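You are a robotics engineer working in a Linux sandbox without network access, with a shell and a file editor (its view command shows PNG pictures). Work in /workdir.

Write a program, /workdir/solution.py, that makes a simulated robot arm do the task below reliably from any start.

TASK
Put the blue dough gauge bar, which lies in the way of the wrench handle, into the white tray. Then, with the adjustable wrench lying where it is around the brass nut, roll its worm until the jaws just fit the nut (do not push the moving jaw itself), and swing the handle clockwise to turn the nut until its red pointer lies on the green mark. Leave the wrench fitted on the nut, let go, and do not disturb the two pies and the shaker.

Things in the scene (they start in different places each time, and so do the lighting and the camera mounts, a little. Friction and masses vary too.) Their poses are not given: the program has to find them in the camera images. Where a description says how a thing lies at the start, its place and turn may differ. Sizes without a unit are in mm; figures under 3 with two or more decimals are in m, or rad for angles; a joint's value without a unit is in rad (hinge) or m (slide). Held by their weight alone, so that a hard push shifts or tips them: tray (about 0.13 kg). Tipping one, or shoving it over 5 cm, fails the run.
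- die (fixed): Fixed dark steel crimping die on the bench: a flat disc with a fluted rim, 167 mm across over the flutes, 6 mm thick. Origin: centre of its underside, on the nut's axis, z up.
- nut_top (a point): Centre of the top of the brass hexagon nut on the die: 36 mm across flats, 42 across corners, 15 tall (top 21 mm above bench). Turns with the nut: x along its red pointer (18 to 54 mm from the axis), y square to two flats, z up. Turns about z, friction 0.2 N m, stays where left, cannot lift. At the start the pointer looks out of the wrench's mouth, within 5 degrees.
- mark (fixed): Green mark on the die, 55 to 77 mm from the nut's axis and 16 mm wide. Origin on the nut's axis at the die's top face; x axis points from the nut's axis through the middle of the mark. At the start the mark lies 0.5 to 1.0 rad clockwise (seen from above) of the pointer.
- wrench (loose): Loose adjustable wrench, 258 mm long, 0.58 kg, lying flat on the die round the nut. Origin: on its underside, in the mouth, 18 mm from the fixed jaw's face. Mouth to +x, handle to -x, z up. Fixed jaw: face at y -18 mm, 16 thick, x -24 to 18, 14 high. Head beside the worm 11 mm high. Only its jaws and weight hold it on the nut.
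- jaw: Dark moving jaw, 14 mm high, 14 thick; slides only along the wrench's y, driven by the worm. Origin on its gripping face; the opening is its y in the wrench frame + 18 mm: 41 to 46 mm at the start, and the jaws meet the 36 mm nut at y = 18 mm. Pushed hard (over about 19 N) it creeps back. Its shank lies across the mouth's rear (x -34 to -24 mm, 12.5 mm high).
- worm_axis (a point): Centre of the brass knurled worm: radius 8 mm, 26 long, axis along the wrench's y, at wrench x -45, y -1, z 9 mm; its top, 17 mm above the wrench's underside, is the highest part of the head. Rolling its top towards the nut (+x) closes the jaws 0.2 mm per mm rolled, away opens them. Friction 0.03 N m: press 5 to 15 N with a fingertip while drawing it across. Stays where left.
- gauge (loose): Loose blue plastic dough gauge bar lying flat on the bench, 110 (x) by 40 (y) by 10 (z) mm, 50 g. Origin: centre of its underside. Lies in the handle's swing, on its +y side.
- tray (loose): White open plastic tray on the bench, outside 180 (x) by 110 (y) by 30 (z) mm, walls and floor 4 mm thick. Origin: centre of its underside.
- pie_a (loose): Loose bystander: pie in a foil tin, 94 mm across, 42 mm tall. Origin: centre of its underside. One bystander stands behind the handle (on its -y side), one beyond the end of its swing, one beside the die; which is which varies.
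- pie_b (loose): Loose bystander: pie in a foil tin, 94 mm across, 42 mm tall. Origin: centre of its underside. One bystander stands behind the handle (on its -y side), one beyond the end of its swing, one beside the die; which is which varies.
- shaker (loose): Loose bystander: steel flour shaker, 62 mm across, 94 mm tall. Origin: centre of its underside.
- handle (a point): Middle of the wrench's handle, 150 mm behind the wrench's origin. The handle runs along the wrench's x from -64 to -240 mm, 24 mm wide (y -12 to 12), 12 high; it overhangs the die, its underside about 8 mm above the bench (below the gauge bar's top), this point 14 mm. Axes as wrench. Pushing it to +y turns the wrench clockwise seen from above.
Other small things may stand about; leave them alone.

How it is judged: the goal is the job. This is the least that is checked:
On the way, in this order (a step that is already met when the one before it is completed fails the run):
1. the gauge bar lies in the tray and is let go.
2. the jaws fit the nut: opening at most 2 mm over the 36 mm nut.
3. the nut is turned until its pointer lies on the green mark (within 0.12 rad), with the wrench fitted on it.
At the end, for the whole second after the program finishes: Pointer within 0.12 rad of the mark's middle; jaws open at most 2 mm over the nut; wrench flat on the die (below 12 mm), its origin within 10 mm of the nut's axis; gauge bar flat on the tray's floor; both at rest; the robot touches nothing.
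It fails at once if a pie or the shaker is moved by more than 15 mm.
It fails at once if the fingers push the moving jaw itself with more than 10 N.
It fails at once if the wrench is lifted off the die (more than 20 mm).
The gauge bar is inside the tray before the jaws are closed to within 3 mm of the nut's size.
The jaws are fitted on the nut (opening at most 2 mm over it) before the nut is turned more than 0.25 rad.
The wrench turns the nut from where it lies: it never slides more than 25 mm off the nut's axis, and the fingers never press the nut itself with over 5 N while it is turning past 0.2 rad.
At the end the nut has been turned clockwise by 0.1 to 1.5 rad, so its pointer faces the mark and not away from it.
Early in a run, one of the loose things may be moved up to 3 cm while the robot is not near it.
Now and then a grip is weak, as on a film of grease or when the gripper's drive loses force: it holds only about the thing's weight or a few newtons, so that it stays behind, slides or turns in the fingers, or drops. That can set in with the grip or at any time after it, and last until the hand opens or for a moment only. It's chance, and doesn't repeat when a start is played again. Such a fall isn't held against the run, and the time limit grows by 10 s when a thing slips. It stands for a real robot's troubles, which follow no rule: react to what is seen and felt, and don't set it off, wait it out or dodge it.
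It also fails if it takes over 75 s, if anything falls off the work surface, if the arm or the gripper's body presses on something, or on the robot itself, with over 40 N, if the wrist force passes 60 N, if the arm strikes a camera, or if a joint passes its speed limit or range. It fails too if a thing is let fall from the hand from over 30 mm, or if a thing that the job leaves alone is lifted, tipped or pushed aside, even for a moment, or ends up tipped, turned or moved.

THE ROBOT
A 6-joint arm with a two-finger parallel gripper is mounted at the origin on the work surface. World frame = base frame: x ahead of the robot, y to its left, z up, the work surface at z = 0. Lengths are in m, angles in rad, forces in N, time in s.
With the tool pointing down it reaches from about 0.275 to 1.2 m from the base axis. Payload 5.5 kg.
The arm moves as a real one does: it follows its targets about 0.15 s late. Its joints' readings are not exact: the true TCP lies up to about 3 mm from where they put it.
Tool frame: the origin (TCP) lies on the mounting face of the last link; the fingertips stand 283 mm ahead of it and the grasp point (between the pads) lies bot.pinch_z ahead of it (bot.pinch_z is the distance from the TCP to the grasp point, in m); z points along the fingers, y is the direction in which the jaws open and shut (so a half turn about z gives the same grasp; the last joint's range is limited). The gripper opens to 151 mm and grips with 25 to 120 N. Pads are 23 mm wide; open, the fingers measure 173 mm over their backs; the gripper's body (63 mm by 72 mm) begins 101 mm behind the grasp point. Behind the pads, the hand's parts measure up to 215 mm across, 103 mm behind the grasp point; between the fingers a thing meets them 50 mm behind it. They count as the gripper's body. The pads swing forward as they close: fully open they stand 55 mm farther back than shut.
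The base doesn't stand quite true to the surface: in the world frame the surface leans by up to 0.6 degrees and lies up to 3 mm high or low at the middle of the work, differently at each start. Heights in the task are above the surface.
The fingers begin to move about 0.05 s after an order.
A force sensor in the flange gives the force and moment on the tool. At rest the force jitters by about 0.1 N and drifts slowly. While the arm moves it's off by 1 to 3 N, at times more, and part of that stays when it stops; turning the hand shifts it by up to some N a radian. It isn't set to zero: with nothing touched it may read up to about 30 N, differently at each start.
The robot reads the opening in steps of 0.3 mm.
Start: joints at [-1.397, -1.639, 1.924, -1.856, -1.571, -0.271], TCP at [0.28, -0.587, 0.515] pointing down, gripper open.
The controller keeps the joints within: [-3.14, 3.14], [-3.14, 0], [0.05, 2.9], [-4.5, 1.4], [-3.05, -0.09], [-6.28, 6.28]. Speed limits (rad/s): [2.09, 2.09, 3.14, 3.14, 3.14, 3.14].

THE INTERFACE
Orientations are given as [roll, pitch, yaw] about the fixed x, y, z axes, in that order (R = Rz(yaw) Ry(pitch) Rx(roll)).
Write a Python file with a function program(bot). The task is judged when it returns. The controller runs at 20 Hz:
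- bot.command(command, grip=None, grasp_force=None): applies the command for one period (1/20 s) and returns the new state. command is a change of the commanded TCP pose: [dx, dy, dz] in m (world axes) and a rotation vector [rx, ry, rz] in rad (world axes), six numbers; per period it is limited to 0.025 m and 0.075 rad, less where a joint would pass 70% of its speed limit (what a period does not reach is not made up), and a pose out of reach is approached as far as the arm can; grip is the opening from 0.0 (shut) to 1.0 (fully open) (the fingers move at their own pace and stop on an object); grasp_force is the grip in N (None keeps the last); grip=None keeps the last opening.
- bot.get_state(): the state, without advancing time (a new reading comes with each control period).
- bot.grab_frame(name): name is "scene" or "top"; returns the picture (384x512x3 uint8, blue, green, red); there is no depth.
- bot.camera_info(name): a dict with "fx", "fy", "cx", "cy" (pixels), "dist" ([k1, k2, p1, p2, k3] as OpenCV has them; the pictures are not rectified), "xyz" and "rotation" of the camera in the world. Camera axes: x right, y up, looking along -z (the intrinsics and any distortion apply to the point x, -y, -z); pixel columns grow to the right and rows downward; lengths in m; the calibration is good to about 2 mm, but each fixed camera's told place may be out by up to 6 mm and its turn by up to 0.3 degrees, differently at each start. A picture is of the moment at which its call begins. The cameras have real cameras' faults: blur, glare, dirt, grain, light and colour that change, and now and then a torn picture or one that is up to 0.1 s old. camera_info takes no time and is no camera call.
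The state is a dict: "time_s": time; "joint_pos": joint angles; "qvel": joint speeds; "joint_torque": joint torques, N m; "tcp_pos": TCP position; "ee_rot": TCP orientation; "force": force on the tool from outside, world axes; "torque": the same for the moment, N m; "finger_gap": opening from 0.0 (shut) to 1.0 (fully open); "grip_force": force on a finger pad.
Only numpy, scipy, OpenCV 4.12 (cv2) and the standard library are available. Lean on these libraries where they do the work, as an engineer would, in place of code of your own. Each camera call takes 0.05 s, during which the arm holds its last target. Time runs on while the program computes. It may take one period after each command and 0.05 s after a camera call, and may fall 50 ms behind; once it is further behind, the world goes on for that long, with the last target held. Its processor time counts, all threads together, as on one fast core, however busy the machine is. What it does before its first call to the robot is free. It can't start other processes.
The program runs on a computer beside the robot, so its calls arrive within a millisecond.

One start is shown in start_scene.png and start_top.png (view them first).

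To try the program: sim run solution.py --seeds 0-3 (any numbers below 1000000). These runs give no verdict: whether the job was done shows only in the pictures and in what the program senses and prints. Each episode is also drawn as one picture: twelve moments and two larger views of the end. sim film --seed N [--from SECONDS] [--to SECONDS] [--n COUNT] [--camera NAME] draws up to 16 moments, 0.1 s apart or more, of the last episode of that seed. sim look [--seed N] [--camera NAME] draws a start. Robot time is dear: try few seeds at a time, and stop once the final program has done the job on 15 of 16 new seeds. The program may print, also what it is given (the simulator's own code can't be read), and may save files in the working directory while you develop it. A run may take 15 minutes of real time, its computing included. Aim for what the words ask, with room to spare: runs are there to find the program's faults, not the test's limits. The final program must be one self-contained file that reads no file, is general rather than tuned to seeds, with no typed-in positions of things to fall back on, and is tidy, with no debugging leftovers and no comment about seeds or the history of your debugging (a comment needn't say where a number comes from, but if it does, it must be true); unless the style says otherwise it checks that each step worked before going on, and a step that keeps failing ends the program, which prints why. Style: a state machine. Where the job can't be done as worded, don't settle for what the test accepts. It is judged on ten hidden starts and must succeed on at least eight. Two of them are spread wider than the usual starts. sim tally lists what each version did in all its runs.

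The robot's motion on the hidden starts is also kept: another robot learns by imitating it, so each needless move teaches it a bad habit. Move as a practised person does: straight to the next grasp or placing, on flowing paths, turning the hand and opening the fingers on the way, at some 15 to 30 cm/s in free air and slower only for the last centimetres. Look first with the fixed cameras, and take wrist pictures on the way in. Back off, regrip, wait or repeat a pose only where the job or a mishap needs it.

View /workdir/start_scene.png

View /workdir/start_top.png

```bash
cd /workdir; ls -la; sim --help; sim run --help; sim look --help; sim film --help; nproc; python3 -c "import cv2,scipy,numpy;print(cv2.__version__,scipy.__version__,numpy.__version__)"; pip list 2>/dev/null
```

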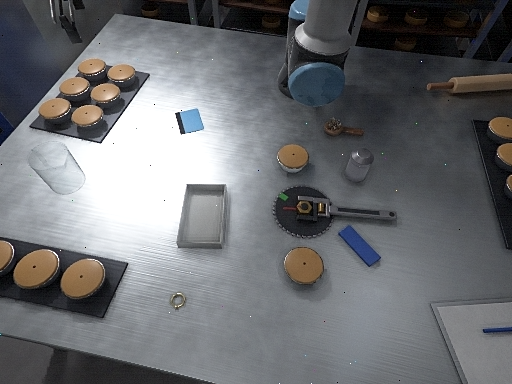

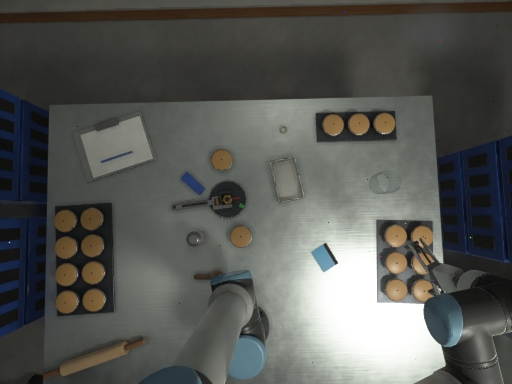

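```text
total 492
drwxr-xr-x  3 agent agent   4096 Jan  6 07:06 .
drwxr-xr-x 23 root  root    4096 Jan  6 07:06 ..
drwxr-xr-x  2 agent agent   4096 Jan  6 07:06 pics
-rw-r--r--  1 agent agent 289488 Jan  1  1970 start_scene.png
-rw-r--r--  1 agent agent 198067 Jan  1  1970 start_top.png
usage: sim [-h] {run,look,film,tally} ...

positional arguments:
  {run,look,film,tally}

options:
  -h, --help            show this help message and exit
usage: sim run [-h] [--seeds SEEDS] [--film] program

positional arguments:
  program

options:
  -h, --help     show this help message and exit
  --seeds SEEDS
  --film
usage: sim look [-h] [--seed SEED] [--camera CAMERA]

options:
  -h, --help       show this help message and exit
  --seed SEED
  --camera CAMERA
usage: sim film [-h] [--seed SEED] [--from START] [--to STOP] [--n N]
                [--camera CAMERA]

options:
  -h, --help       show this help message and exit
  --seed SEED
  --from START
  --to STOP
  --n N
  --camera CAMERA
4
4.12.0 1.16.1 2.3.5
```

```bash
cd /workdir; mkdir -p dev data; cat > dev/probe.py <<'E'
import numpy as np, pickle, time, os
def program(bot):
    s=bot.get_state(); print(s, bot.pinch_z)
    d={'state':s}
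    for n in ('scene','top'):
        d[n+'_info']=bot.camera_info(n); print(d[n+'_info'])
        d[n]=[]
    for i in range(6):
        for n in ('scene','top'):
            d[n].append(bot.grab_frame(n))
    print([a for a in dir(bot) if not a.startswith('_')])
    k=len(os.listdir('/workdir/data'))
    pickle.dump(d,open('/workdir/data/start_%d.pkl'%time.time_ns(),'wb'))
E
time sim run dev/probe.py --seeds 0-1; ls data pics; sim tally
```

```text
seed 0: ran (1.9 s)
  peaks (forces smoothed over 0.04 s; joint_speed as a share of its limit): {'wrist_N': 0.05, 'joint_speed': 0.0}
  printed:
    {'time_s': 0.0, 'joint_pos': array([-1.39701369, -1.63870737,  1.92422588, -1.85629492, -1.57079975,
           -0.27103545]), 'qvel': array([ 1.56944838e-03, -4.27495270e-04, -1.81762566e-03, -4.42962020e-04,
           -9.67149589e-04,  4.03636402e-06]), 'joint_torque': array([-2.09480566e-01, -3.97675959e+01, -4.72974346e+01, -4.54585580e+00,
           -3.75820526e-04,  1.55452916e-03]), 'tcp_pos': array([ 0.27966901, -0.58676432,  0.51519759]), 'ee_rot': array([-3.14159062e+00,  2.01049115e-05, -1.12597824e+00]), 'force': array([  4.95249085,   9.47589663, -15.86939668]), 'torque': array([ 0.29838779, -0.01828333,  0.0832849 ]), 'grip_force': 0.0, 'finger_gap': 0.9992307692307694} 0.2652
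    {'fx': 327.84000000000003, 'fy': 327.84000000000003, 'cx': 253.34, 'cy': 196.54000000000002, 'dist': array([0.05, 0.  , 0.  , 0.  , 0.  ]), 'xyz': array([1.00691157, 0.03567466, 0.78606584]), 'rotation': array([ 0.56232183, -0.01190792,  1.80520389])}
    {'fx': 278.496, 'fy': 278.496, 'cx': 262.58799999999997, 'cy': 192.428, 'dist': array([0., 0., 0., 0., 0.]), 'xyz': array([ 0.49293624, -0.08277372,  1.18714845]), 'rotation': array([ 0.06126641,  0.00337339, -1.57815289])}
    ['IKError', 'camera_info', 'command', 'get_state', 'grab_frame', 'pinch_z']
seed 1: ran (1.9 s)
  peaks (forces smoothed over 0.04 s; joint_speed as a share of its limit): {'wrist_N': 0.04, 'joint_speed': 0.0}
  printed:
    {'time_s': 0.0, 'joint_pos': array([-1.39699714, -1.63869224,  1.92420307, -1.85631134, -1.57079486,
           -0.27099173]), 'qvel': array([-0.00040659,  0.00021879, -0.00231086,  0.00050999,  0.0009193 ,
            0.00146545]), 'joint_torque': array([ 3.11461715e-01, -4.01538046e+01, -4.72228683e+01, -4.53128718e+00,
            3.19221018e-02,  3.49363930e-03]), 'tcp_pos': array([ 0.27968159, -0.58677268,  0.51520532]), 'ee_rot': array([-3.14159236e+00, -4.42308216e-06, -1.12600541e+00]), 'force': array([ 1.39929589, -9.06415801, -4.09296171]), 'torque': array([0.03125755, 0.00985861, 0.00433366]), 'grip_force': 0.0, 'finger_gap': 0.9992307692307694} 0.2652
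    {'fx': 327.84000000000003, 'fy': 327.84000000000003, 'cx': 253.34, 'cy': 196.54000000000002, 'dist': array([0.05, 0.  , 0.  , 0.  , 0.  ]), 'xyz': array([1.01613076, 0.01678487, 0.74209348]), 'rotation': array([ 0.58838804, -0.00571913,  1.73875521])}
    {'fx': 278.496, 'fy': 278.496, 'cx': 262.58799999999997, 'cy': 192.428, 'dist': array([0., 0., 0., 0., 0.]), 'xyz': array([ 0.48433079, -0.06525051,  1.20673634]), 'rotation': array([ 6.22086069e-02,  2.55928908e-04, -1.59129440e+00])}
    ['IKError', 'camera_info', 'command', 'get_state', 'grab_frame', 'pinch_z']
2 run
data:
start_1799219230391620218.pkl
start_1799219230472334139.pkl

pics:
version 1, dev/probe.py: 2 runs, on seeds 0-1; peak wrist force 0 N, highest fall 0 mm, largest shift of a thing to be left alone 0 mm
The program as it stands hasn't run.

real	0m9.252s
user	0m0.021s
sys	0m0.021s
```

```bash
cd /workdir; sim run dev/probe.py --seeds 2-11 >/dev/null; sim look --seed 3; ls pics; cat > dev/v.py <<'E'
import pickle,glob,cv2,numpy as np
D=[pickle.load(open(f,'rb')) for f in sorted(glob.glob('data/start_*.pkl'))]
for n in('scene','top'):
    ims=[d[n][0] for d in D]
    cv2.imwrite('pics/all_%s.png'%n,np.vstack([np.hstack(ims[i:i+3]) for i in range(0,12,3)]))
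E
python3 dev/v.py
```

View /workdir/pics/all_scene.png

View /workdir/pics/all_top.png

```text
picture: /workdir/pics/look_1.png
look_1.png
```

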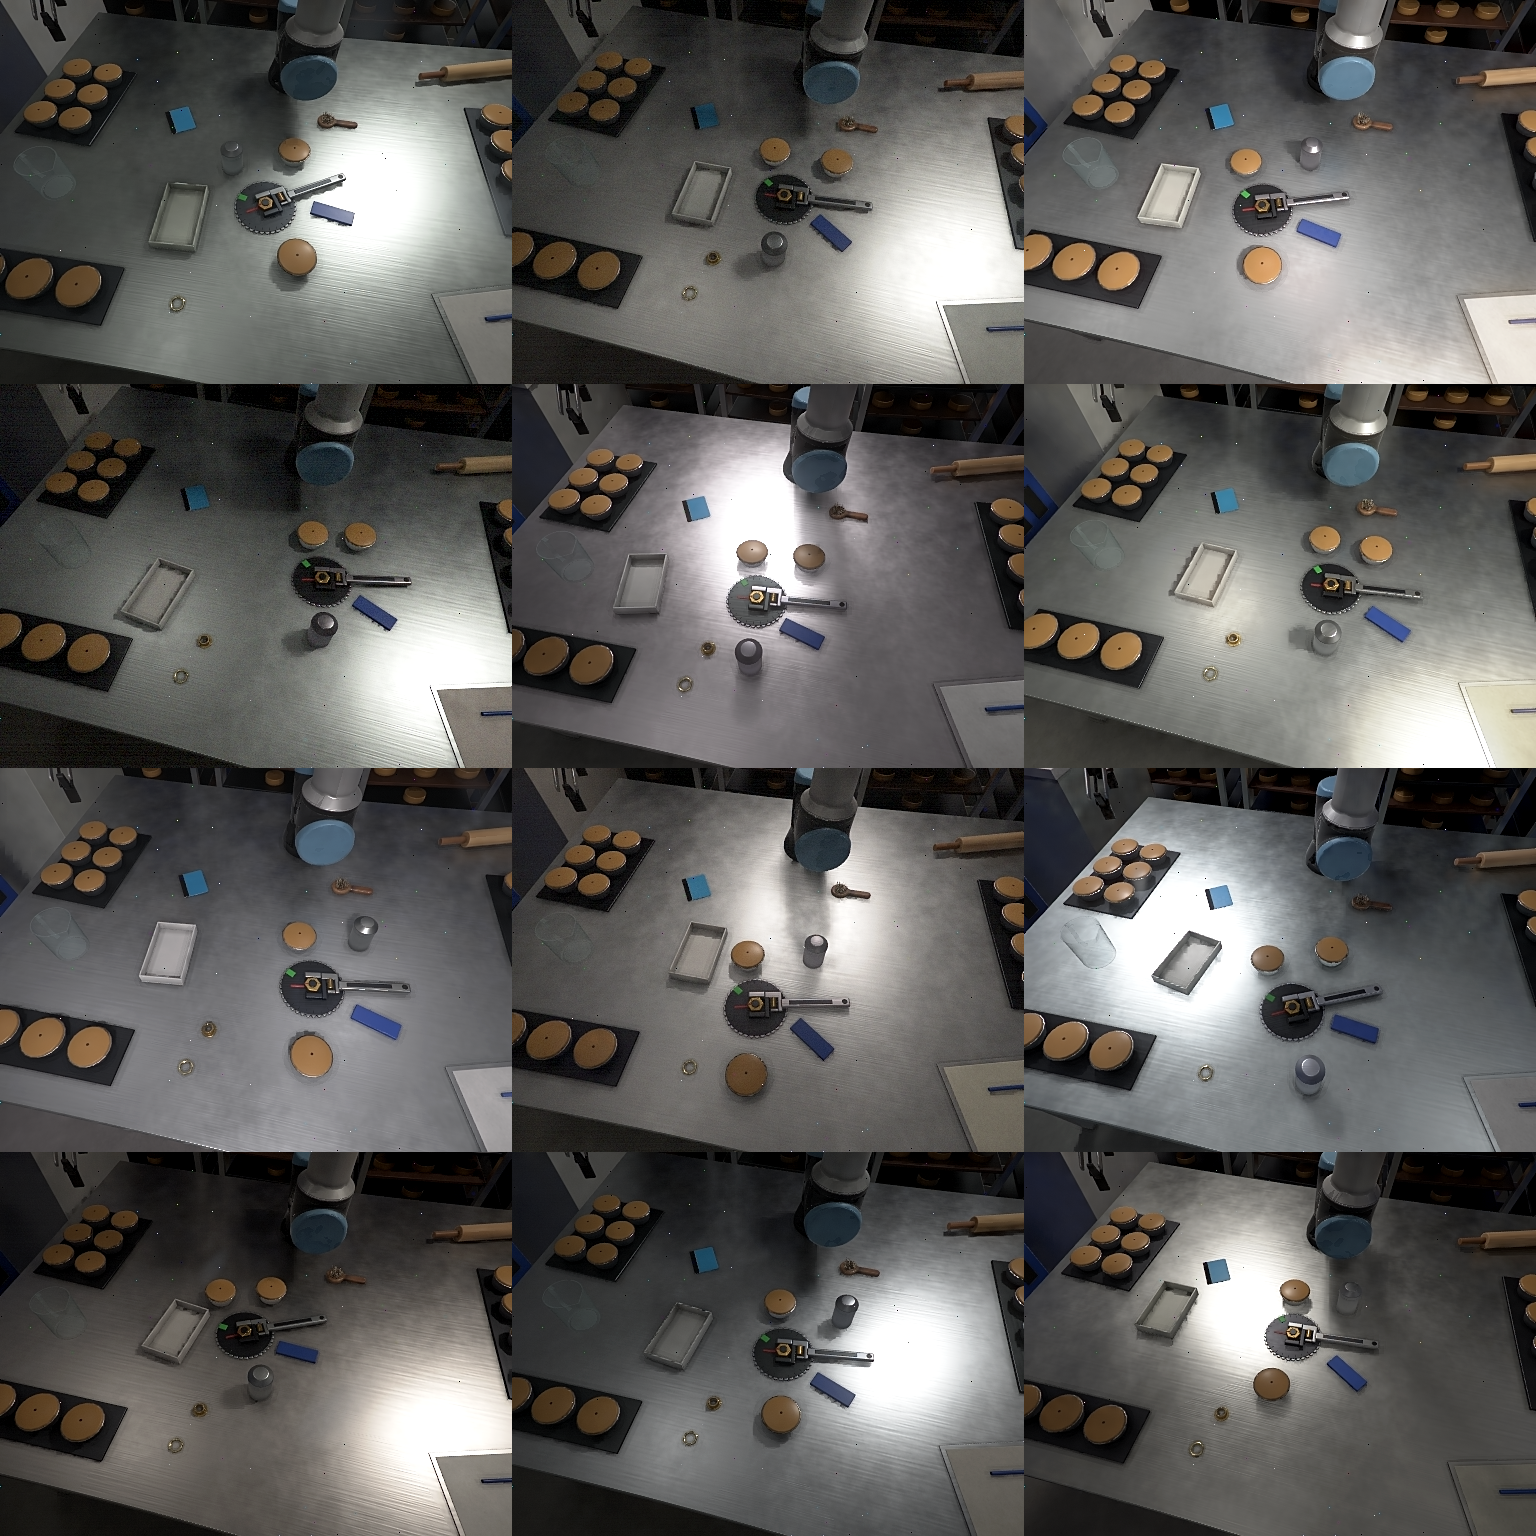

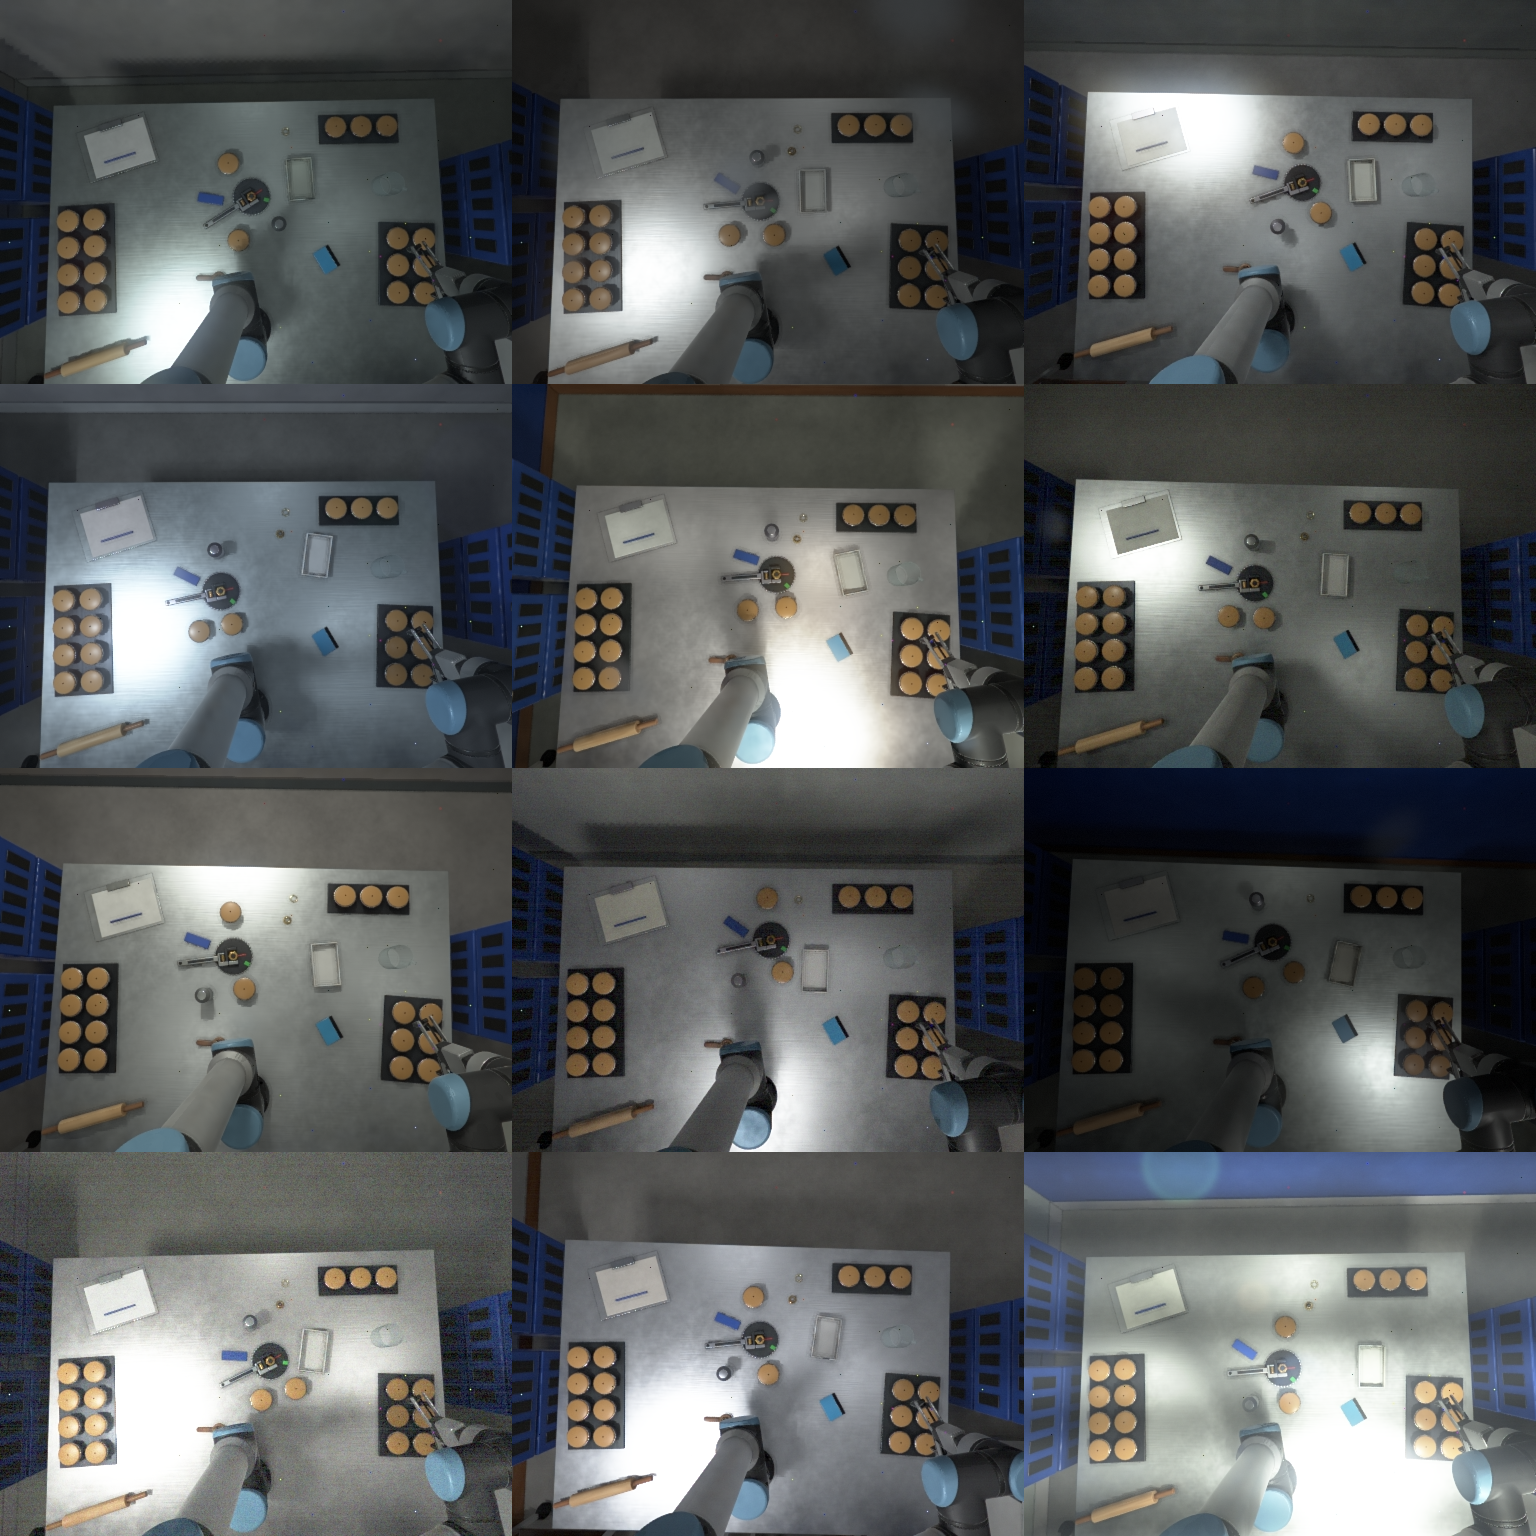

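```bash
cd /workdir; cat > dev/c.py <<'E'
import pickle,glob,cv2,numpy as np
from scipy.spatial.transform import Rotation as Rot
def load(): return [pickle.load(open(f,'rb')) for f in sorted(glob.glob('/workdir/data/start_*.pkl'))]
def proj(info,P):
    R=Rot.from_euler('xyz',info['rotation']).as_matrix()
    c=(P-info['xyz'])@R
    x=c[...,0]/-c[...,2]; y=c[...,1]/c[...,2]
    k=1+info['dist'][0]*(x*x+y*y)
    return np.stack([info['fx']*x*k+info['cx'],info['fy']*y*k+info['cy']],-1)
def rect(im,info,x0,x1,y0,y1,z,res):
    X,Y=np.meshgrid(np.arange(x1,x0,-res),np.arange(y1,y0,-res),indexing='ij')
    uv=proj(info,np.stack([X,Y,X*0+z],-1)).astype('f4')
    return cv2.remap(im,uv[...,0],uv[...,1],cv2.INTER_CUBIC)
E
cat > dev/v2.py <<'E'
from c import *
D=load()
rows=[]
for i in (0,4,8):
    d=D[i]
    rows.append(np.hstack([rect(np.median(d[n],0).astype('u1'),d[n+'_info'],.25,.75,-.4,.4,.015,.001) for n in('scene','top')]))
cv2.imwrite('pics/r.png',np.vstack(rows))
d=D[2]
a=np.median(d['scene'],0).astype('u1')
cv2.imwrite('pics/z.png',np.vstack([cv2.resize(x[170:260,200:340],None,fx=9,fy=9,interpolation=cv2.INTER_CUBIC) for x in (a,d['scene'][0])]))
for d in D: print(d['scene_info']['xyz'],d['scene_info']['rotation'],d['top_info']['xyz'],d['top_info']['fx'],d['scene_info']['fx'])
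E
python3 dev/v2.py
```

View /workdir/pics/r.png

View /workdir/pics/z.png

View /workdir/pics/look_1.png

```text
[1.01613076 0.01678487 0.74209348] [ 0.58838804 -0.00571913  1.73875521] [ 0.48433079 -0.06525051  1.20673634] 278.496 327.84000000000003
[1.00691157 0.03567466 0.78606584] [ 0.56232183 -0.01190792  1.80520389] [ 0.49293624 -0.08277372  1.18714845] 278.496 327.84000000000003
[1.0176517  0.02854529 0.77248176] [0.56166221 0.00452919 1.7917578 ] [ 0.48767236 -0.06892009  1.20884111] 278.496 327.84000000000003
[1.0133537  0.02050797 0.77009359] [ 0.56231143 -0.01851924  1.81200056] [ 0.48632691 -0.06494093  1.19520676] 278.496 327.84000000000003
[1.02650051 0.05711519 0.77001326] [0.60905611 0.00668561 1.7751701 ] [ 0.48399136 -0.07610561  1.21075297] 278.496 327.84000000000003
[1.02412756 0.04226219 0.7687376 ] [0.57521943 0.0054955  1.81640354] [ 0.48347018 -0.05785178  1.21249516] 278.496 327.84000000000003
[0.99559259 0.01852637 0.74920255] [0.56523249 0.0068925  1.77493985] [ 0.46785887 -0.08442691  1.18991498] 278.496 327.84000000000003
[1.01424688 0.03116939 0.77522179] [ 0.5699258  -0.00591848  1.76508179] [ 0.52153157 -0.08270613  1.20098341] 278.496 327.84000000000003
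[1.04134097 0.03919007 0.74209502] [0.63516391 0.01183543 1.79197426] [ 0.50983824 -0.05645722  1.20251866] 278.496 327.84000000000003
[1.01937722 0.04976618 0.75132429] [ 0.58725707 -0.00297052  1.80473329] [ 0.49372776 -0.06196703  1.20995406] 278.496 327.84000000000003
[1.01549545 0.04212439 0.76603782] [ 0.54976565 -0.0080776   1.80154469] [ 0.52037025 -0.07805523  1.21648899] 278.496 327.84000000000003
[0.99852632 0.0589814  0.76654011] [0.57687188 0.00312781 1.8291627 ] [ 0.47746853 -0.06975231  1.2131686 ] 278.496 327.84000000000003
```

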